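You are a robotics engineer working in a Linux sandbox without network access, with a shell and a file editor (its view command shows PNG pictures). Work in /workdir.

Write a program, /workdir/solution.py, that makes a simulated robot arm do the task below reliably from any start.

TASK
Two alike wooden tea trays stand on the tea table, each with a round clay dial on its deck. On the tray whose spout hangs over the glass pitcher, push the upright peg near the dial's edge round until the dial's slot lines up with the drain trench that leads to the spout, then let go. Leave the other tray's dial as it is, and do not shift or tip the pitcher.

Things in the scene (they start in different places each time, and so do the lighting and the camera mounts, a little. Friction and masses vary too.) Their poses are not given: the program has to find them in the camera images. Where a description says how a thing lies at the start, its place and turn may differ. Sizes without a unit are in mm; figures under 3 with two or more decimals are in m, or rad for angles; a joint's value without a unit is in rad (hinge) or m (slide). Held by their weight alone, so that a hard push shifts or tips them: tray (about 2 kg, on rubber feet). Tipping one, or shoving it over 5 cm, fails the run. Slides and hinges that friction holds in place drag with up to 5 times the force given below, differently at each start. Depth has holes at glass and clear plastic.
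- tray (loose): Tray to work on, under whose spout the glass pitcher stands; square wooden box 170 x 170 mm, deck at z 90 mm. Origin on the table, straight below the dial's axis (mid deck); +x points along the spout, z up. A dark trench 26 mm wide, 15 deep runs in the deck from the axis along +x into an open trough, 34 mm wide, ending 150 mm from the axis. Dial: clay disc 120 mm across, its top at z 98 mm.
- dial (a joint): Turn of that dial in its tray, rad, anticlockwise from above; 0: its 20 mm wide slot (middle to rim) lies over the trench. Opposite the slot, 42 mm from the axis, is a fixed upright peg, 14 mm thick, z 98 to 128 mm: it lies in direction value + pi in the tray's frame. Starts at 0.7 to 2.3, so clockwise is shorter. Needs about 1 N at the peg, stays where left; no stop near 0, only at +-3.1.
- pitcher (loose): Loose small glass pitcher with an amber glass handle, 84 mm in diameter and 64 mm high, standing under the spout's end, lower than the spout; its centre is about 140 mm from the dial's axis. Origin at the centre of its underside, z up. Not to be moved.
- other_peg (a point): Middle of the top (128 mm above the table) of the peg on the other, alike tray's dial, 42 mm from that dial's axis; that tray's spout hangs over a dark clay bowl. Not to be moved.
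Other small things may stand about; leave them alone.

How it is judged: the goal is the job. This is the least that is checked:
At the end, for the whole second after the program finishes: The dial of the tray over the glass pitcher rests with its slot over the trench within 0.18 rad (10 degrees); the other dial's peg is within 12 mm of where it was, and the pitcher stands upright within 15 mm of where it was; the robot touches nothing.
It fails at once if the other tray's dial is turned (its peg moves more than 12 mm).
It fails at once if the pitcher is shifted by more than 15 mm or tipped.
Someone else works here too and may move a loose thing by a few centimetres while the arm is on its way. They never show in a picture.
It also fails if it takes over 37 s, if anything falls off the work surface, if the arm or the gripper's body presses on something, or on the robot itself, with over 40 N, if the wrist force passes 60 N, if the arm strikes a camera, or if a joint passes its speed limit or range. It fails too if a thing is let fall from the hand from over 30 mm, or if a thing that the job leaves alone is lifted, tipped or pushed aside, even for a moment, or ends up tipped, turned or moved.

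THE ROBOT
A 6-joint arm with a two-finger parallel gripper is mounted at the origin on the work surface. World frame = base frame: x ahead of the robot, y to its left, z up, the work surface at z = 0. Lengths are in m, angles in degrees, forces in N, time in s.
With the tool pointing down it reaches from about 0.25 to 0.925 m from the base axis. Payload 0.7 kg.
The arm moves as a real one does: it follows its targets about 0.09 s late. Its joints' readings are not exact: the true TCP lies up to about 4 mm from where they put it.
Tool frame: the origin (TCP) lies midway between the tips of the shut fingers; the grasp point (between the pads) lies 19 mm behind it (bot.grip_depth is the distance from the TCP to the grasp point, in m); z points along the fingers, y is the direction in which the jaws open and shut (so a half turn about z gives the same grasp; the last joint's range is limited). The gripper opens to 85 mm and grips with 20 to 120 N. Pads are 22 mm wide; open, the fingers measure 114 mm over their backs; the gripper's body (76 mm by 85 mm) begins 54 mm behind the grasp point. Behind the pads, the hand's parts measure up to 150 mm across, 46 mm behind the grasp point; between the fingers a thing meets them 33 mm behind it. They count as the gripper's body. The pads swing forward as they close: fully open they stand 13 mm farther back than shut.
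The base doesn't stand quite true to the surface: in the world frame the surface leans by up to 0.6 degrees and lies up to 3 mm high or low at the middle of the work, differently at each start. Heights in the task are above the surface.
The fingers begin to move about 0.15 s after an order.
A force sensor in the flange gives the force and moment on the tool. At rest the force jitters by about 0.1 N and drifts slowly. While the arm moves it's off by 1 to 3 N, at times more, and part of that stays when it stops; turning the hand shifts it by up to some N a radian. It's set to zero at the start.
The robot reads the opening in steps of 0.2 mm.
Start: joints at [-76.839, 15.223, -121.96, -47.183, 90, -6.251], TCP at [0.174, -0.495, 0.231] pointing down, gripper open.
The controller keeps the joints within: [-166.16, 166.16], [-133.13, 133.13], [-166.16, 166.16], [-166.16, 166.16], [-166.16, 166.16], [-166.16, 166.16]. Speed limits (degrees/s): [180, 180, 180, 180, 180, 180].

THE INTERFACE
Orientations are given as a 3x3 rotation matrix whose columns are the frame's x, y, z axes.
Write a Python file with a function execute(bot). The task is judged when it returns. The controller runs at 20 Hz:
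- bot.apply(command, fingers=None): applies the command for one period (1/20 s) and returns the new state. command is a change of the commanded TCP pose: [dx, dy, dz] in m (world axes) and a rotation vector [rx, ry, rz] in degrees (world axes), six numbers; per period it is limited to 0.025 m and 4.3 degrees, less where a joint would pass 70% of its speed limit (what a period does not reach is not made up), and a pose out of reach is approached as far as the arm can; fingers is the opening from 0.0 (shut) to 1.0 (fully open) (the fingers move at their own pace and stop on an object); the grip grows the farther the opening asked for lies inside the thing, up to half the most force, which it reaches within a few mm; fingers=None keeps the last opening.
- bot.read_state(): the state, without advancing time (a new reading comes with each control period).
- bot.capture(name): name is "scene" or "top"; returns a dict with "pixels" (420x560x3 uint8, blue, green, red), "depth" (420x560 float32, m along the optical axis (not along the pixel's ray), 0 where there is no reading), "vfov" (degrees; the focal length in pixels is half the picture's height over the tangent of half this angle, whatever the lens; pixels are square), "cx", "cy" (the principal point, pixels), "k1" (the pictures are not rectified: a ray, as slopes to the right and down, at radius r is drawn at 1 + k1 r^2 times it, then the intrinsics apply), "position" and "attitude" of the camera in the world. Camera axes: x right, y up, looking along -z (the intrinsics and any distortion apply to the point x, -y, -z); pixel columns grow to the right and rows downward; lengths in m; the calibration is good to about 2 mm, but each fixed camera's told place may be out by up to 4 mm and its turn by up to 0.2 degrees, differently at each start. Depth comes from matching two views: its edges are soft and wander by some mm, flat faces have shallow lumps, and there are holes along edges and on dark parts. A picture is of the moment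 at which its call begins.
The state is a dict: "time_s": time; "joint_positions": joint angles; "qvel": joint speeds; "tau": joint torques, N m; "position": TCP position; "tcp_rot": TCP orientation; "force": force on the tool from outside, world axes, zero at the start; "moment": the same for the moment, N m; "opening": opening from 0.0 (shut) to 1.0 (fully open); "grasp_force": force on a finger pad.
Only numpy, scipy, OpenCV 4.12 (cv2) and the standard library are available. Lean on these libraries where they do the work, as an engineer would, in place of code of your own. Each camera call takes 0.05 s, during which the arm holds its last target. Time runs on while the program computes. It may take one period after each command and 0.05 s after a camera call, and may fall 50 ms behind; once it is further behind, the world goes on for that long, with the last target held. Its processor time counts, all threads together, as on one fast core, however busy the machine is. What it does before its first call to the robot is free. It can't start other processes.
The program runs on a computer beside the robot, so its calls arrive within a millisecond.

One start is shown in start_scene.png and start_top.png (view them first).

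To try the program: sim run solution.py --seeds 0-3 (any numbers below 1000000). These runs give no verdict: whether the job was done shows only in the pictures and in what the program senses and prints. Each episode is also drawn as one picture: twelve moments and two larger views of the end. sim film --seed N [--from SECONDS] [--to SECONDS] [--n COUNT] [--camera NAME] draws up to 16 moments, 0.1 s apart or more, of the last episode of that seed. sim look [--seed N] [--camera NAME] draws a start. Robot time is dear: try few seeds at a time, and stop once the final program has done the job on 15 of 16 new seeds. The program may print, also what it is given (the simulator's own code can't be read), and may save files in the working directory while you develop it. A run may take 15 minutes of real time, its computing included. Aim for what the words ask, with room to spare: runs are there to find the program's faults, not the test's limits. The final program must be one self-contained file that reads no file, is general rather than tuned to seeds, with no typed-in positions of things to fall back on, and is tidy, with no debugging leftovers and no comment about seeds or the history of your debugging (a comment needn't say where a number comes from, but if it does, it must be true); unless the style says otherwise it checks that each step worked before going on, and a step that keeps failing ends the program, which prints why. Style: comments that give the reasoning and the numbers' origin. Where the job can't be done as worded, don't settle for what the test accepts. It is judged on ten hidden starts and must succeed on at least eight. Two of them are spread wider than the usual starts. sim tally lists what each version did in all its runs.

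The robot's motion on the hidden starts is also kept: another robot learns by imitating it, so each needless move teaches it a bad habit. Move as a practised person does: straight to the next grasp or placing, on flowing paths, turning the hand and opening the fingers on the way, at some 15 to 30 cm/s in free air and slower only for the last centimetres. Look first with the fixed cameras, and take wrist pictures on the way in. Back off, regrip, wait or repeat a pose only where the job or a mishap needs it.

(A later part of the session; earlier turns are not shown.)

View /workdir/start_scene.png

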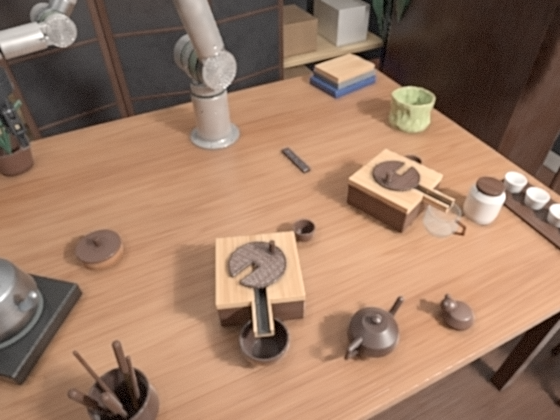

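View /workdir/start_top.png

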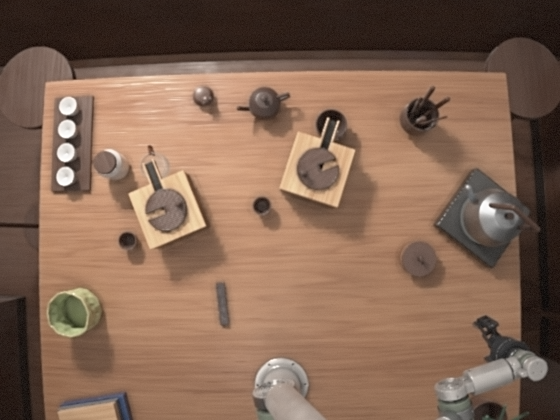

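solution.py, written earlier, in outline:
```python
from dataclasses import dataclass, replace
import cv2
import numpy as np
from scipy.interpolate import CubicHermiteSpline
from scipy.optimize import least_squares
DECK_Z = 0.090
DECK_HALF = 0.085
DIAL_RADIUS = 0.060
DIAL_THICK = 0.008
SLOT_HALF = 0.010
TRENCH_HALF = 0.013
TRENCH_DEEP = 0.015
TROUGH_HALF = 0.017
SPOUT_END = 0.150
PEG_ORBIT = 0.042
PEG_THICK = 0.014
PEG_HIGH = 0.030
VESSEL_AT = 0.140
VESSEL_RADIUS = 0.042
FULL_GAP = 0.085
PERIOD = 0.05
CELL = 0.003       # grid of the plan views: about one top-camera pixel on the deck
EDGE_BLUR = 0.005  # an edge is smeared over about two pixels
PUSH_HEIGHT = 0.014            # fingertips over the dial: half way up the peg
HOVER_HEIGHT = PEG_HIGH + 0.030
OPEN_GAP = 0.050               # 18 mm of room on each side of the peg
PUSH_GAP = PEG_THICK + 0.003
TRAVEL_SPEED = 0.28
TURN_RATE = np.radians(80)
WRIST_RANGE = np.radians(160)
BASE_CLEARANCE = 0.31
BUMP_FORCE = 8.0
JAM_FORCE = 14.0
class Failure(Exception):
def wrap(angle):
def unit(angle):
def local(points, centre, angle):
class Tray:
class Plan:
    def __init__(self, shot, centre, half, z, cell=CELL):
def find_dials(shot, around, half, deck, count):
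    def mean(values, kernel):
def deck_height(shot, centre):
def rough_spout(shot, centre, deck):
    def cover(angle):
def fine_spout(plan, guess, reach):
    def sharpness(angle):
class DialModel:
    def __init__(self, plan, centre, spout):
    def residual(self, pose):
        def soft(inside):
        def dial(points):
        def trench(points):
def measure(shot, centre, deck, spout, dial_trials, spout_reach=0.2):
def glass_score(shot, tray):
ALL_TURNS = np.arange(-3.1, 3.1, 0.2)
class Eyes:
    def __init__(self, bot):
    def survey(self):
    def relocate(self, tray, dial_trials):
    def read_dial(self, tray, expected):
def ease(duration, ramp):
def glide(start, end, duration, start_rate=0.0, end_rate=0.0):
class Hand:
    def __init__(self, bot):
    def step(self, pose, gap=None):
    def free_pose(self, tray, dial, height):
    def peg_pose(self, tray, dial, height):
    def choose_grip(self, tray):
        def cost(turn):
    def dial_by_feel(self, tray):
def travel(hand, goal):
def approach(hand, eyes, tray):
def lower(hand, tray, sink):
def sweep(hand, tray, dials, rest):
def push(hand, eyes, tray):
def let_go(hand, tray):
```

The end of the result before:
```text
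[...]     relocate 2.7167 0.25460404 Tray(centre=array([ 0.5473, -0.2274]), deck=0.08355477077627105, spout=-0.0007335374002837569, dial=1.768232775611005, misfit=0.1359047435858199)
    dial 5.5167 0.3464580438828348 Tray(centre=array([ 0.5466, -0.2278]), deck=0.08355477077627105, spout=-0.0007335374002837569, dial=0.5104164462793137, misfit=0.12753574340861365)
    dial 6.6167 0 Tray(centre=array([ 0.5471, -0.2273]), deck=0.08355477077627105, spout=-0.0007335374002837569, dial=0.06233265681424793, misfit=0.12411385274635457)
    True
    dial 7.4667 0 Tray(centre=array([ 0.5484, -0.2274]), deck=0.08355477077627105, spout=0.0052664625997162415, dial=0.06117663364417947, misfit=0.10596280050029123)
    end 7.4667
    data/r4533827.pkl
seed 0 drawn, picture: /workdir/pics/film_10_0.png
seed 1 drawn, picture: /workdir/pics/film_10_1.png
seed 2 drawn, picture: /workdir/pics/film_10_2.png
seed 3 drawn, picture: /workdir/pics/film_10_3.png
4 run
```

```bash
cd /workdir; cat > show.py <<'E'
import sys,pickle
from solution import *
import matplotlib; matplotlib.use('Agg'); import matplotlib.pyplot as P
E
python3 -c "import matplotlib" ; cat > show.py <<'E'
import sys,pickle
from solution import *
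def proj(c,P):
    q=(P-c['position'])@c['attitude'];x=q[...,0]/-q[...,2];y=q[...,1]/q[...,2]
    s=1+c['k1']*(x*x+y*y);f=210/np.tan(np.radians(c['vfov'])/2)
    return (x*s*f+c['cx']).astype('f4'),(y*s*f+c['cy']).astype('f4')
def crop(c,p,n=240):
    u,v=proj(c,np.r_[p[:2],.1]);im=cv2.getRectSubPix(c['pixels'],(120,120),(float(u),float(v)))
    return cv2.resize(im,(n,n),interpolation=cv2.INTER_CUBIC)
if __name__=='__main__':
  rows=[]
  for f in sys.argv[1:]:
    log,sh=pickle.load(open(f,'rb'));p=log[-1][2]['position']+[.03,0,0]
    S=[s for s in sh if s[0]=='scene'];idx=[-13,-11,-9,-7,-5,-4,-1] if len(S)>13 else list(range(max(0,len(S)-7),len(S)))
    r=[crop(S[i][2],p) for i in idx]+[crop(sh[-1][2],p)];r+=[r[0]*0]*(8-len(r))
    rows.append(np.hstack(r))
  cv2.imwrite('a.png',np.vstack(rows))
E
python3 show.py data/r4582075.pkl data/r4533883.pkl data/r4504186.pkl data/r4533827.pkl
cat > lg.py <<'E'
import sys,pickle,numpy as np
np.set_printoptions(precision=1,suppress=True,linewidth=200)
log,sh=pickle.load(open(sys.argv[1],'rb'));c=sh[0][1]['position'].copy();y=-70.59
for i,(d,f,s) in enumerate(log):
    c+=d[:3];y+=d[5];R=s['tcp_rot']
    if i>=int(sys.argv[2]) and i%int(sys.argv[3])==0:print('%.2f'%s['time_s'],s['position']*1e3,(s['position']-c)*1e3,'%.1f'%((np.degrees(np.arctan2(R[1,0],R[0,0]))-y+180)%360-180),s['force'],'%.1f %.1f'%(s['opening']*85,s['grasp_force']),'%.0f'%s['joint_positions'][5])
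E
python3 lg.py data/r4504186.pkl 40 2;python3 lg.py data/r4533827.pkl 36 2
```

View /workdir/a.png

View /workdir/pics/film_10_2.png

```text
2.52 [ 400.6 -116.2  216.1] [-15.1 -20.3   3.8] -4.0 [-1.1  0.8  1. ] 50.0 0.0 -33
2.67 [419.1 -85.  211.7] [-11.  -13.    2.8] -2.6 [-1.9  2.  -0.9] 50.0 0.0 -34
2.77 [429.7 -68.2 209.6] [-14.9 -20.1   4.5] -3.9 [-1.   3.2 -1.6] 50.0 0.0 -35
2.88 [444.  -45.1 206. ] [-15.  -20.8   5.2] -4.0 [-2.1  2.4 -0.7] 50.0 0.0 -36
3.02 [462.3 -14.3 199.8] [-10.4 -12.6   3.7] -2.6 [-0.8  1.  -0.8] 50.0 0.0 -37
3.12 [472.1   1.  196.8] [-12.4 -17.    5.9] -3.8 [-1.6  1.2 -0.2] 50.0 0.0 -39
3.23 [483.6  19.4 191.9] [-10.2 -13.9   6.5] -3.8 [-0.7  1.3 -0.1] 50.0 0.0 -41
3.38 [494.3  37.9 183.7] [-5.8 -5.8  4.4] -2.2 [-1.9  1.6  1. ] 50.0 0.0 -44
3.48 [498.9  43.9 179.8] [-4.7 -5.5  7.2] -2.2 [-2.5  2.1  0.6] 50.0 0.0 -46
3.58 [502.2  49.  173.3] [-2.7 -2.7  7.8] -1.1 [-0.9  2.8  1.2] 50.0 0.0 -48
3.73 [505.9  51.3 163.8] [ 0.7 -0.7  6. ] -0.1 [-2.6  1.8  0.3] 50.0 0.0 -49
3.88 [507.3  51.4 158.2] [ 2.2 -0.7  8.7] -0.0 [-1.8  2.5  1.7] 50.0 0.0 -49
3.98 [506.7  51.4 150.2] [ 1.6 -0.7  9.1] 0.0 [-1.3  3.1  0.4] 50.0 0.0 -49
4.12 [505.   51.6 137.2] [-0.  -0.5  4.3] 0.1 [-2.8  1.7  0.3] 50.0 0.0 -49
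4.22 [505.6  51.9 132.4] [ 0.6 -0.3  6.9] 0.1 [-1.3  2.8  1. ] 50.0 0.0 -49
4.33 [505.3  52.  125. ] [ 0.3 -0.3  5.8] 0.1 [-0.2  1.9 -0.2] 50.0 0.0 -49
4.47 [504.6  52.  116.6] [-0.3 -0.3  2. ] 0.1 [-1.8  3.   0.4] 50.0 0.0 -49
4.58 [505.1  52.  114.6] [ 0.2 -0.3  2.5] 0.0 [-1.3  3.2  1.3] 36.9 0.0 -49
4.67 [504.7  52.2 112.4] [-0.2 -0.1  0.6] 0.0 [-5.   4.5  4.2] 21.8 2.0 -49
4.83 [504.5  52.4 112.1] [-0.2 -0.2  0.3] 0.3 [-4.6  3.4  3.3] 17.1 1.7 -49
4.92 [504.4  52.4 112.1] [ 0.5 -0.9  0.3] 1.1 [-4.   2.1  2.1] 16.9 1.0 -48
5.03 [504.1  53.1 112.1] [ 1.7 -1.7  0.3] 2.3 [-1.1  2.  -0.6] 16.9 0.0 -46
5.17 [502.2  55.  111.5] [ 1.9 -2.2 -0.3] 2.7 [ 1.5 -1.  -1.2] 16.9 1.8 -42
5.28 [501.1  56.3 111.3] [ 3.3 -4.3 -0.5] 4.5 [ 0.7 -2.7  4.6] 16.9 2.3 -38
5.38 [498.7  59.4 110.6] [ 3.3 -5.4 -1.2] 5.2 [-0.7 -2.2  3.8] 16.9 2.5 -31
5.53 [495.   65.  109.8] [ 1.6 -4.5 -1.9] 3.9 [-2.9 -3.1  3.9] 16.9 2.3 -23
5.62 [493.5  68.1 109.6] [ 1.4 -6.  -2.1] 5.2 [-2.  -4.6  4.8] 16.9 2.8 -17
5.72 [491.7  72.8 109.3] [ 0.5 -6.3 -2.5] 5.4 [-1.7 -5.2  4.7] 16.9 2.7 -10
5.88 [490.2  79.3 109.1] [-0.7 -4.7 -2.7] 4.0 [-3.8 -5.1  3. ] 16.9 2.6 -1
5.97 [489.7  82.8 109.1] [-1.6 -6.1 -2.7] 5.3 [-4.1 -3.3  2.3] 16.9 2.6 5
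6.08 [489.1  87.7 109.2] [-3.1 -6.1 -2.5] 5.5 [ 0.3 -2.2  0.4] 16.9 1.6 12
6.22 [489.6  94.1 109.6] [-4.2 -4.4 -2.1] 4.0 [ 0.1 -2.6 -3.4] 16.9 1.7 21
6.33 [490.4  97.3 110. ] [-5.4 -5.7 -1.8] 5.3 [-1.8 -2.5 -4.5] 16.9 2.0 27
6.42 [492.  101.7 110. ] [-6.3 -5.5 -1.8] 5.5 [-4.  -3.2 -2.4] 16.9 2.3 34
6.58 [494.9 107.5 109.9] [-6.3 -3.5 -1.8] 3.9 [-5.5 -1.3 -1.4] 16.9 2.4 43
6.72 [497.2 110.5 109.9] [-6.9 -3.6 -1.8] 4.1 [-6.   1.1  0. ] 16.9 2.6 49
6.83 [499.7 113.3 109.9] [-6.8 -3.  -1.8] 3.6 [-6.1  0.5  1.6] 16.9 2.6 54
6.97 [502.8 116.1 110. ] [-5.5 -1.5 -1.8] 1.8 [-6.9  0.2  0.1] 16.9 2.3 59
7.08 [503.8 116.9 109.9] [-5.5 -1.4 -1.8] 1.5 [-6.6  0.9 -0.4] 16.9 2.4 61
7.17 [504.8 117.6 110. ] [-4.9 -0.9 -1.8] 0.6 [-6.4  1.7  0.4] 16.9 2.3 63
7.33 [505.1 117.9 110. ] [-4.6 -0.6 -1.8] 0.1 [-7.2  1.2  0.2] 16.9 2.2 63
7.47 [505.1 117.9 110. ] [-4.6 -0.6 -2.8] 0.0 [-7.2  1.2  0.5] 16.9 2.1 63
7.58 [505.9 117.9 110.3] [-3.9 -0.6 -8.7] 0.0 [ 0.  -0.2 -0.2] 23.0 0.0 63
7.72 [508.2 118.2 121.6] [ -1.5  -0.3 -10.3] 0.0 [ 0.  -0.7 -1.6] 45.1 0.0 63
7.83 [508.1 118.2 132.2] [ -1.6  -0.4 -15.5] 0.0 [-0.9 -1.2 -0.1] 50.0 0.0 63
7.92 [508.8 118.3 148.2] [ -0.9  -0.3 -12.4] 0.0 [-0.9 -0.4  0.7] 50.0 0.0 63
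8.07 [509.9 118.4 164.7] [ 0.2 -0.1 -2.1] 0.0 [-0.6  0.7  2. ] 50.0 0.0 63
8.18 [509.3 118.3 166.8] [-0.4 -0.2 -1. ] 0.0 [-0.1 -0.4 -0.5] 50.0 0.0 63
2.32 [ 531.2 -283.8  180.7] [-10.1  -4.3   5.9] 0.4 [ 0.9 -1.1 -1.4] 50.0 0.0 44
2.42 [ 542.2 -278.2  176.2] [-9.7 -4.9  8.1] 0.3 [-0.6 -1.3  1.8] 50.0 0.0 46
2.52 [ 552.2 -273.1  168.7] [-4.1 -2.3  8. ] 0.2 [-0.4 -0.5  0.2] 50.0 0.0 47
2.67 [ 556.8 -270.7  157.6] [-0.1 -0.3  4.7] 0.0 [-0.2  0.  -2.8] 50.0 0.0 48
2.82 [ 559.1 -272.1  153.7] [ 2.2 -1.7  9. ] -0.0 [ 0.3 -0.9  0.4] 50.0 0.0 48
2.92 [ 558.9 -272.   146.2] [ 2.1 -1.6  9.9] -0.1 [-0.5  0.  -1.3] 50.0 0.0 48
3.07 [ 557.1 -270.9  132.7] [ 0.3 -0.4  4.5] -0.1 [-0.9 -0.9 -0.4] 50.0 0.0 48
3.17 [ 557.5 -271.1  127.8] [ 0.7 -0.7  7.1] -0.1 [ 0.  -0.5 -0.1] 50.0 0.0 48
3.27 [ 557.1 -270.9  120.4] [ 0.4 -0.4  5.9] -0.1 [ 0.1 -0.6 -0.8] 50.0 0.0 48
3.42 [ 556.5 -270.5  111.9] [-0.1 -0.   2.1] -0.0 [-0.5 -0.6 -0.6] 50.0 0.0 48
3.52 [ 556.9 -270.8  109.8] [ 0.3 -0.2  2.5] -0.0 [ 0.1 -0.5 -0.2] 36.9 0.0 48
3.62 [ 556.8 -270.7  107.7] [ 0.1 -0.1  0.7] 0.0 [-0.2 -0.3 -1.3] 21.8 0.0 48
3.77 [ 556.8 -270.7  107.3] [ 0.4 -0.1  0.4] 0.4 [-0.3 -0.5 -0.8] 16.9 0.0 48
3.87 [ 556.4 -270.5  107.1] [1.2 0.3 0.1] 1.3 [-0.7 -0.1 -0.7] 16.9 0.0 48
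3.97 [ 555.6 -269.9  106.5] [ 2.5  1.2 -0.4] 2.6 [ 2.  -0.3  1.3] 16.9 0.9 50
4.12 [ 554.1 -269.1  105.7] [ 4.4  2.3 -1.3] 3.2 [ 3.9 -2.5  2.4] 16.9 1.5 54
4.22 [ 551.7 -268.7  105.1] [ 6.3  2.5 -1.9] 5.1 [ 6.1 -2.7  2.3] 16.9 1.7 58
4.32 [ 547.4 -268.7  105.1] [ 6.8  1.9 -1.9] 5.8 [ 4.7 -4.   1.2] 16.9 1.9 63
4.47 [ 540.9 -268.   105. ] [ 5.1  1.4 -2. ] 4.4 [ 3.8 -3.7  1.7] 16.9 1.7 71
4.57 [ 537.5 -267.1  105. ] [ 6.3  0.6 -2. ] 5.8 [ 3.4 -4.8  1.3] 16.9 2.0 77
4.67 [ 532.8 -265.5  105. ] [ 6.  -0.2 -2. ] 5.9 [ 3.5 -6.4  0.8] 16.9 2.0 83
4.82 [ 526.8 -262.4  104.8] [ 4.1  0.2 -2.1] 4.4 [ 1.3 -4.8  0.7] 16.9 1.8 91
4.92 [ 523.9 -260.5  104.8] [ 4.9 -1.2 -2.2] 5.7 [ 2.5 -5.  -0.1] 16.9 1.7 97
5.02 [ 519.8 -257.8  104.7] [ 4.1 -2.2 -2.3] 5.8 [ 5.  -2.4 -0.4] 16.9 1.2 103
5.17 [ 514.4 -254.5  104.4] [ 1.5 -2.8 -2.6] 4.1 [ 3.7 -2.8 -1.5] 16.9 1.0 112
5.27 [ 512.3 -252.1  104.3] [ 1.8 -4.8 -2.7] 5.4 [ 4.3 -4.  -1.7] 16.9 1.2 117
5.37 [ 509.8 -248.2  104.3] [ 1.1 -5.4 -2.7] 5.5 [ 2.4 -5.7  0.7] 16.9 1.6 124
5.57 [ 506.8 -242.3  104.3] [-0.6 -4.1 -2.7] 3.1 [-0.5 -6.8  0.4] 16.9 1.8 133
5.67 [ 506.  -239.7  104.3] [-0.7 -5.6 -2.7] 4.3 [-3.1 -7.9  1.6] 16.9 2.2 138
5.77 [ 504.9 -236.1  104.3] [-1.5 -5.4 -2.7] 3.8 [-5.5 -8.7  2.4] 16.9 2.6 143
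5.92 [ 504.4 -231.7  104.1] [-2.1 -3.8 -2.8] 2.1 [-6.8 -7.2  0.8] 16.9 2.3 149
6.02 [ 504.4 -229.8  104.1] [-2.2 -4.1 -2.9] 2.3 [-6.2 -7.5  1.2] 16.9 2.5 152
6.12 [ 504.4 -227.6  104. ] [-2.3 -3.5 -3. ] 1.7 [-5.7 -7.5  1.7] 16.9 2.4 155
6.27 [ 504.6 -225.5  103.9] [-2.3 -2.5 -3.1] 0.7 [-5.8 -6.4  1.6] 16.9 2.3 158
6.37 [ 504.7 -224.9  103.9] [-2.3 -2.3 -3.1] 0.4 [-6.2 -6.2  1. ] 16.9 2.2 159
6.47 [ 504.7 -224.4  103.8] [-2.3 -2.  -3.1] -0.0 [-6.2 -6.6  2. ] 16.9 2.3 160
6.67 [ 504.7 -224.3  103.8] [-2.3 -1.9 -3.2] -0.2 [-5.7 -6.4  2.3] 16.9 2.2 160
6.77 [ 504.8 -224.3  104.2] [-2.2 -1.8 -6.1] -0.2 [-2.8 -5.2 -4.1] 16.9 1.6 160
6.87 [ 504.7 -222.7  107.9] [ -2.3  -0.3 -12. ] -0.1 [-0.3 -3.1 -2.3] 30.3 0.0 160
7.02 [ 504.8 -221.8  124.1] [ -2.2   0.6 -10.9] -0.0 [ 0.3 -3.7 -0.1] 49.8 0.0 160
7.12 [ 504.7 -221.7  135.2] [ -2.3   0.8 -14.8] 0.0 [ 0.8 -2.1 -3. ] 50.0 0.0 160
7.22 [ 505.4 -222.   150.1] [-1.6  0.4 -9.6] 0.0 [-0.4 -2.9 -2. ] 50.0 0.0 160
7.37 [ 506.4 -222.4  162.1] [-0.6  0.  -0.8] 0.0 [-0.5 -2.8 -0.5] 50.0 0.0 160
Traceback (most recent call last):
  File "<string>", line 1, in <module>
    import matplotlib
ModuleNotFoundError: No module named 'matplotlib'
```

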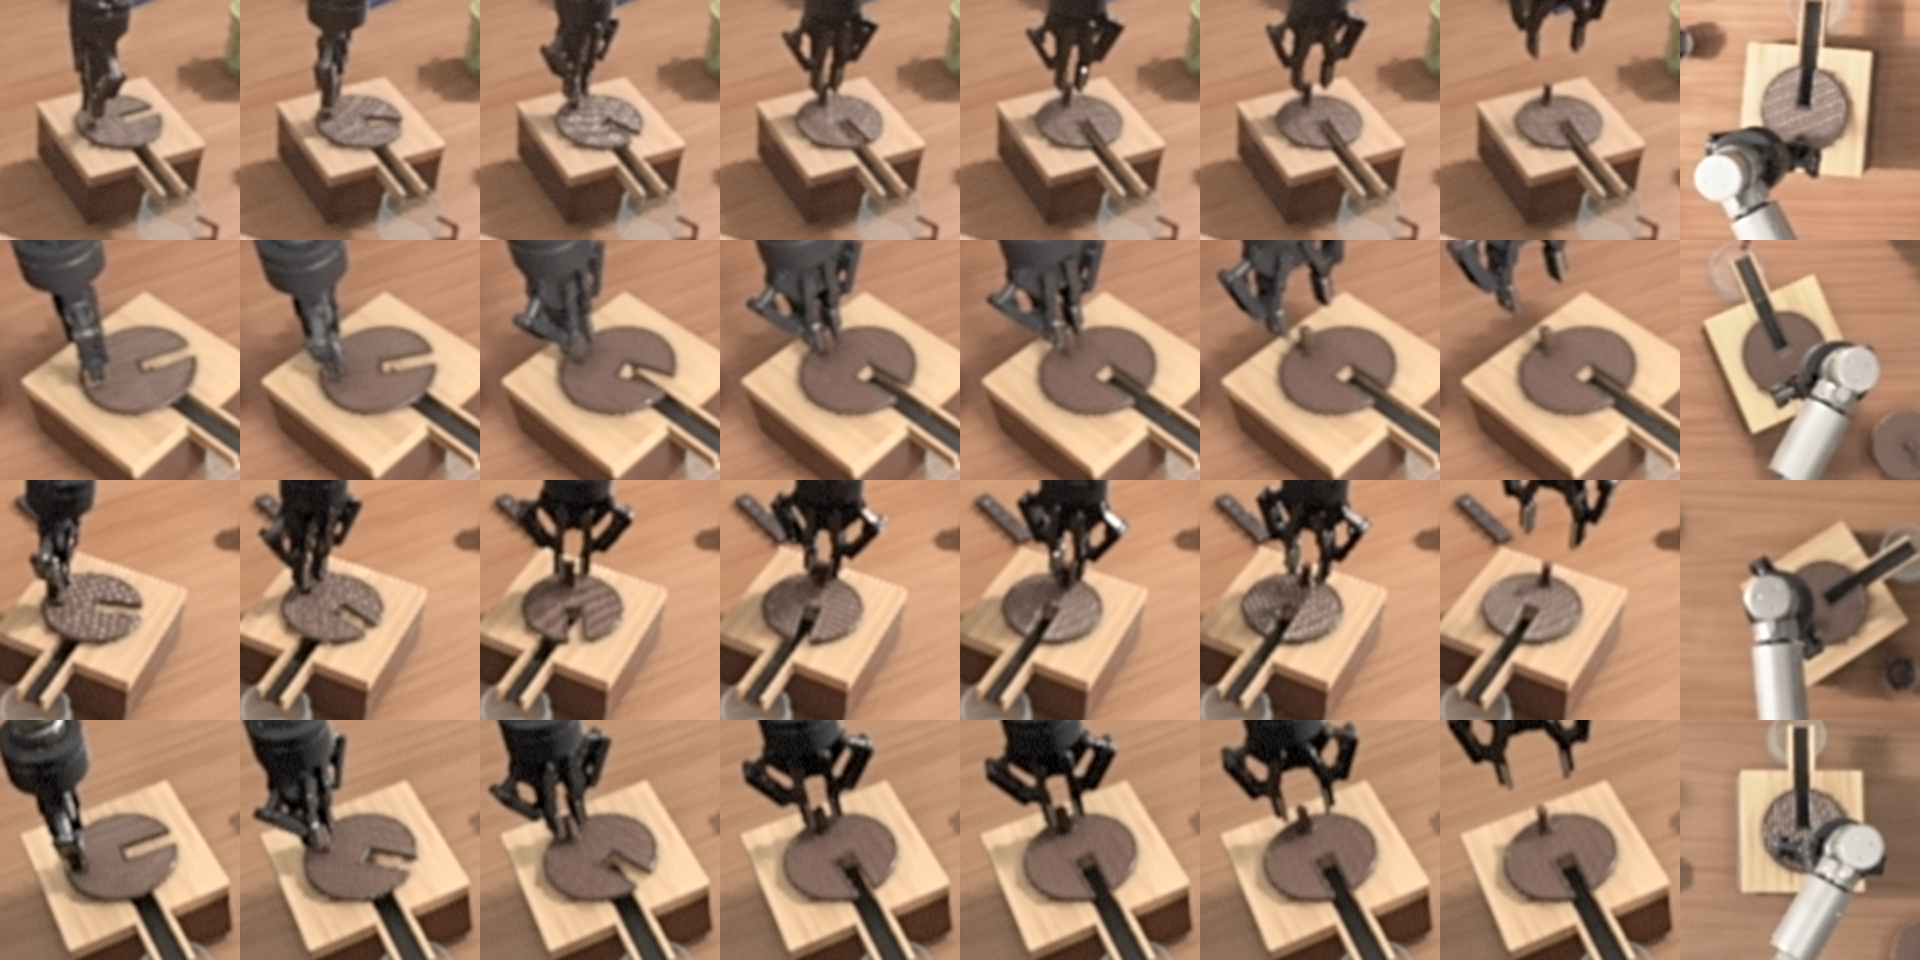

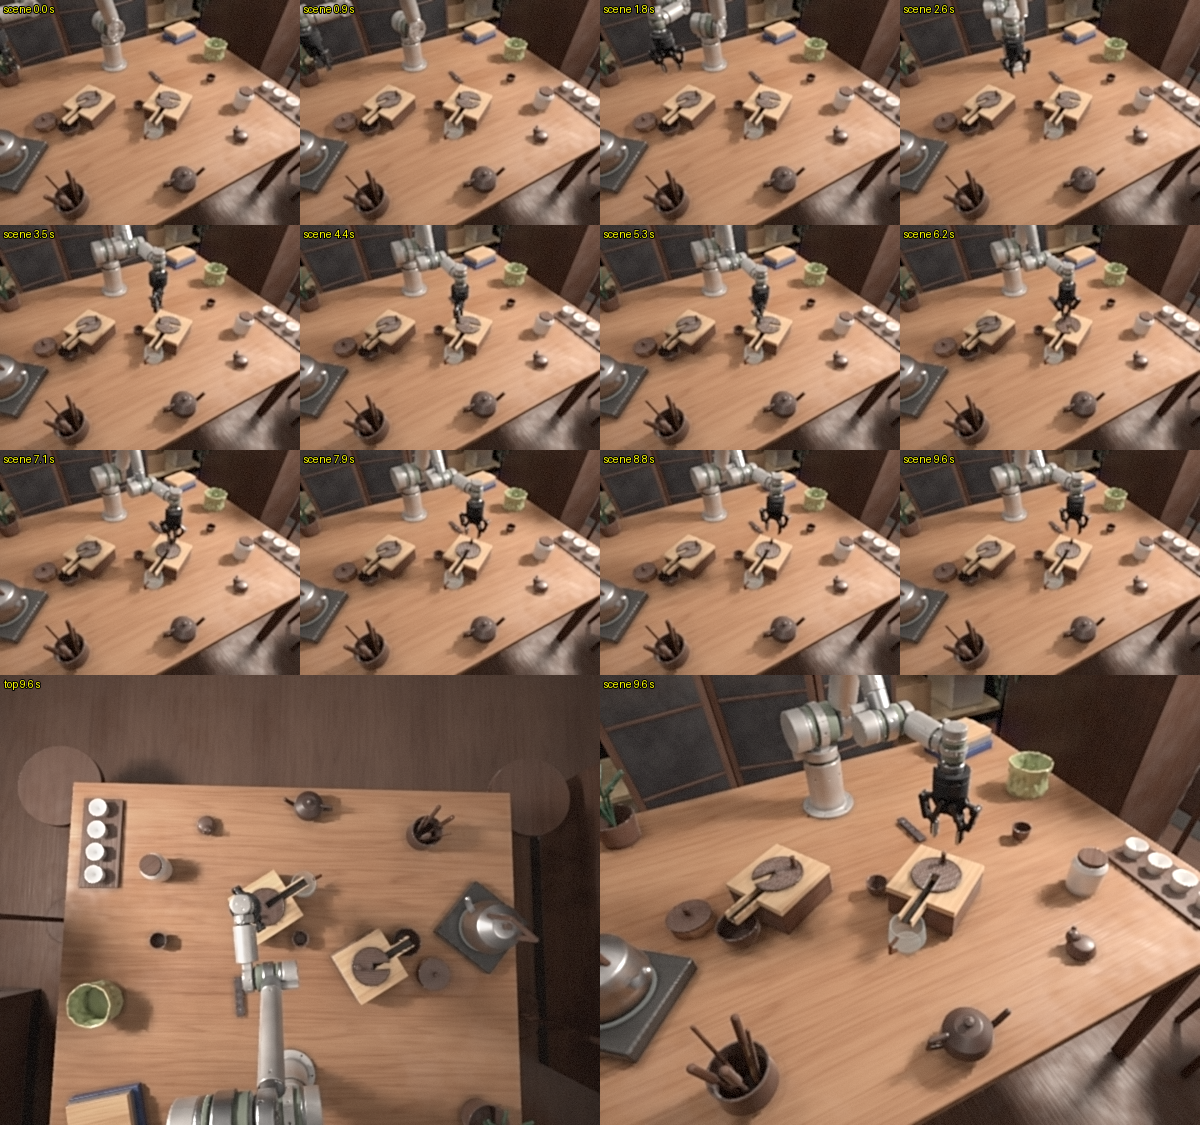

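```bash
cd /workdir; cat > t2.py <<'E'
import sys,pickle
from solution import *
np.set_printoptions(precision=3,suppress=True,linewidth=200)
class B:
    def __init__(s,q): s.q=q
    def capture(s,n): return s.q.pop(0)[2]
rows=[]
for f in sys.argv[1:]:
    log,sh=pickle.load(open(f,'rb'));e=Eyes(B(sh[:2]));tr=e.survey();r=[]
    for n,st,c in sh[2:]:
        if st['position'][2]>.2: continue
        z=e.scene_deck if n=='scene' else 2*tr.deck-e.scene_deck
        (ce,sc),=find_dials(c,tr.centre,.16,z,1)
        m=measure(c,ce,z,tr.spout,ALL_TURNS,.45)
        x,y=local(st['position'],tr.centre,tr.spout)
        print(n,'%.2f z%.0f sc%.2f'%(st['time_s'],st['position'][2]*1e3,sc),((m.centre+e.scene_offset*(1 if n=='scene' else -1)-tr.centre)*1e3).round(1),np.array([m.spout-tr.spout,m.dial,m.dial-np.arctan2(-y,-x),m.misfit]))
        p=Plan(c,tr.centre,.12,z);im=np.dstack([p.grey]*3);im[~p.clear,2]+=80;im[p.hole,1]+=80;r.append(im)
    rows.append(np.hstack([r[i] for i in np.linspace(0,len(r)-1,10).astype(int)]))
cv2.imwrite('a.png',cv2.resize(np.clip(np.vstack(rows),0,255).astype('u1'),None,fx=2.4,fy=2.4))
E
python3 t2.py data/r4582075.pkl data/r4533883.pkl data/r4504186.pkl data/r4533827.pkl | grep -v survey
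```

View /workdir/a.png

```text
scene 3.90 z184 sc0.21 [-0.2  0.1] [-0.004  1.584  0.013  0.156]
scene 4.05 z177 sc0.21 [-0.4  0.2] [-0.004  1.581 -0.042  0.156]
scene 4.30 z161 sc0.22 [-0.6  0.3] [-0.004  1.576 -0.036  0.151]
scene 4.65 z136 sc0.23 [-0.8  0.4] [-0.004  1.571 -0.022  0.161]
scene 5.00 z123 sc0.22 [-1.6  0.3] [-0.004  1.555 -0.013  0.164]
scene 5.35 z122 sc0.21 [-1.5  0.3] [-0.004  1.606  0.081  0.164]
scene 5.70 z121 sc0.22 [-1.3 -0. ] [-0.004  1.425  0.142  0.161]
scene 6.05 z121 sc0.22 [-1.8  0. ] [-0.004  1.049  0.121  0.166]
scene 6.40 z120 sc0.22 [-2.5  0.3] [0.002 0.69  0.107 0.183]
scene 6.60 z120 sc0.22 [-1.8 -0. ] [-0.004  0.52   0.105  0.184]
scene 6.80 z120 sc0.23 [-1.4 -1.1] [-0.004 -0.343 -0.605  0.2  ]
scene 7.15 z121 sc0.24 [-0.9 -0.3] [-0.004  0.094  0.041  0.163]
scene 7.50 z122 sc0.25 [-0.5 -0.8] [-0.004  0.006  0.076  0.162]
scene 7.60 z122 sc0.25 [-0.5 -0.6] [-0.004 -0.014  0.067  0.163]
scene 7.90 z125 sc0.26 [-0.3 -0.8] [-0.004 -0.008  0.087  0.166]
scene 8.25 z166 sc0.24 [-0.2 -0.3] [-0.004 -0.016  0.095  0.15 ]
scene 8.45 z177 sc0.24 [-0.3 -0. ] [-0.004 -0.022  0.081  0.139]
scene 8.50 z178 sc0.24 [-0.2 -0.1] [-0.004 -0.023  0.077  0.138]
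top 8.55 z178 sc0.23 [-0.8  1. ] [ 0.002 -0.     0.098  0.155]
scene 2.15 z188 sc0.24 [-0.1  0.1] [-0.004  1.117  0.424  0.099]
scene 2.50 z166 sc0.24 [-0.4 -0.2] [-0.004  1.111 -0.01   0.103]
scene 2.55 z163 sc0.25 [-0.2 -0.2] [-0.004  1.113 -0.041  0.101]
scene 2.90 z141 sc0.25 [-0.2 -0.2] [-0.004  1.114 -0.041  0.099]
scene 3.25 z119 sc0.23 [-0.6 -0.6] [-0.004  1.107 -0.011  0.112]
scene 3.60 z113 sc0.24 [-0.7 -0.6] [-0.004  1.061 -0.063  0.12 ]
scene 3.95 z110 sc0.25 [-0.4 -0.5] [-0.004  0.93  -0.049  0.103]
scene 4.30 z110 sc0.25 [-0.3 -0.4] [-0.004  0.61  -0.018  0.094]
scene 4.60 z109 sc0.27 [-0.6 -0.5] [-0.004  0.324 -0.014  0.09 ]
scene 4.70 z109 sc0.28 [-0.6 -0.5] [-0.004  0.257 -0.002  0.089]
scene 5.05 z109 sc0.29 [-0.6 -0.4] [-0.004  0.05  -0.031  0.089]
scene 5.30 z109 sc0.29 [-1.1 -0.2] [-0.004  0.03   0.004  0.086]
scene 5.45 z111 sc0.30 [-1.  -0.1] [-0.01   0.032  0.007  0.089]
scene 5.80 z132 sc0.29 [-0.8 -0.3] [-0.004  0.028  0.064  0.089]
scene 6.15 z167 sc0.29 [-0.7 -0.3] [-0.004  0.022  0.016  0.087]
scene 6.20 z168 sc0.28 [-0.6 -0.3] [-0.004  0.028  0.018  0.09 ]
scene 6.25 z168 sc0.28 [-0.7 -0.3] [-0.004  0.029  0.019  0.091]
top 6.30 z168 sc0.49 [-18.7 -16.4] [-0.21   2.705  2.696  0.181]
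scene 3.27 z189 sc0.27 [0.1 0.2] [ 0.002  1.816 -0.059  0.14 ]
scene 3.62 z170 sc0.27 [-0.1  0. ] [ 0.008  1.811 -0.009  0.138]
scene 3.73 z164 sc0.26 [-0.   0.1] [ 0.002  1.816 -0.029  0.137]
scene 4.03 z145 sc0.26 [-0.4  0. ] [ 0.008  1.805 -0.043  0.137]
scene 4.38 z122 sc0.25 [-0.7  0.1] [ 0.002  1.809 -0.01   0.133]
scene 4.72 z112 sc0.25 [-0.5 -0.1] [0.002 1.907 0.103 0.145]
scene 5.08 z112 sc0.25 [-0.8 -0.2] [0.008 1.898 0.136 0.141]
scene 5.42 z110 sc0.26 [-0.5  0.1] [0.002 1.722 0.195 0.146]
scene 5.78 z109 sc0.27 [-0.5  0.1] [0.002 1.326 0.156 0.135]
scene 6.12 z109 sc0.28 [ 0.2 -0.1] [0.002 0.932 0.108 0.136]
scene 6.47 z110 sc0.30 [ 0.7 -0.5] [0.002 0.574 0.069 0.164]
scene 6.58 z110 sc0.31 [ 1.4 -0.7] [ 0.002  0.384 -0.03   0.165]
scene 6.88 z110 sc0.33 [ 2.7 -1.8] [ 0.002  0.171 -0.037  0.171]
scene 7.22 z110 sc0.33 [ 2.9 -1.9] [0.002 0.099 0.008 0.178]
scene 7.33 z110 sc0.31 [ 2.9 -1.9] [0.002 0.097 0.009 0.176]
scene 7.62 z112 sc0.32 [ 2.3 -1.5] [0.002 0.104 0.039 0.169]
scene 7.97 z156 sc0.28 [ 1.9 -0.5] [0.002 0.083 0.076 0.153]
scene 8.18 z167 sc0.27 [ 1.8 -0.4] [0.002 0.083 0.078 0.15 ]
scene 8.22 z167 sc0.28 [ 2.1 -0.6] [0.002 0.084 0.08  0.147]
top 8.28 z168 sc0.33 [ 1.  -1.2] [0.002 0.057 0.055 0.115]
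scene 2.22 z186 sc0.25 [ 0.2 -0.8] [0.006 1.773 0.682 0.144]
scene 2.57 z164 sc0.26 [-0.9 -0.6] [0.006 1.752 0.043 0.133]
scene 2.67 z158 sc0.26 [-0.6 -0.5] [ 0.006  1.758 -0.     0.131]
scene 2.97 z141 sc0.26 [-0.6 -0.6] [ 0.006  1.756 -0.032  0.131]
scene 3.32 z117 sc0.25 [-0.6 -0.7] [ 0.006  1.755 -0.006  0.136]
scene 3.67 z107 sc0.23 [-0.5 -0.7] [0.006 1.76  0.003 0.143]
scene 4.02 z106 sc0.25 [-0.5 -0.8] [0.006 1.758 0.029 0.141]
scene 4.37 z105 sc0.25 [-0.7 -0.6] [0.006 1.543 0.071 0.146]
scene 4.72 z105 sc0.25 [-0.5 -0.5] [-0.     1.215  0.124  0.14 ]
scene 5.07 z105 sc0.27 [-0.8 -0.7] [-0.     0.863  0.143  0.135]
scene 5.42 z104 sc0.29 [-1.4 -0.7] [-0.     0.553  0.154  0.133]
scene 5.47 z104 sc0.29 [-1.2 -0.7] [-0.     0.511  0.164  0.129]
scene 5.82 z104 sc0.30 [-1.6 -0.6] [-0.     0.291  0.173  0.124]
scene 6.17 z104 sc0.31 [-0.7 -0.1] [-0.     0.084  0.138  0.117]
scene 6.52 z104 sc0.33 [-0.7 -0. ] [-0.     0.061  0.169  0.127]
scene 6.57 z104 sc0.32 [-0.7 -0.1] [-0.     0.059  0.167  0.125]
scene 6.92 z112 sc0.32 [-0.5 -0.1] [-0.     0.061  0.223  0.123]
scene 7.27 z156 sc0.32 [ 0.6 -0.1] [0.006 0.057 0.216 0.105]
scene 7.42 z163 sc0.32 [ 0.8 -0.1] [0.006 0.057 0.213 0.107]
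scene 7.47 z163 sc0.32 [ 0.7 -0.1] [0.006 0.056 0.213 0.106]
top 7.52 z163 sc0.70 [-2.7 -2. ] [-0.216  2.946  3.102  0.216]
```

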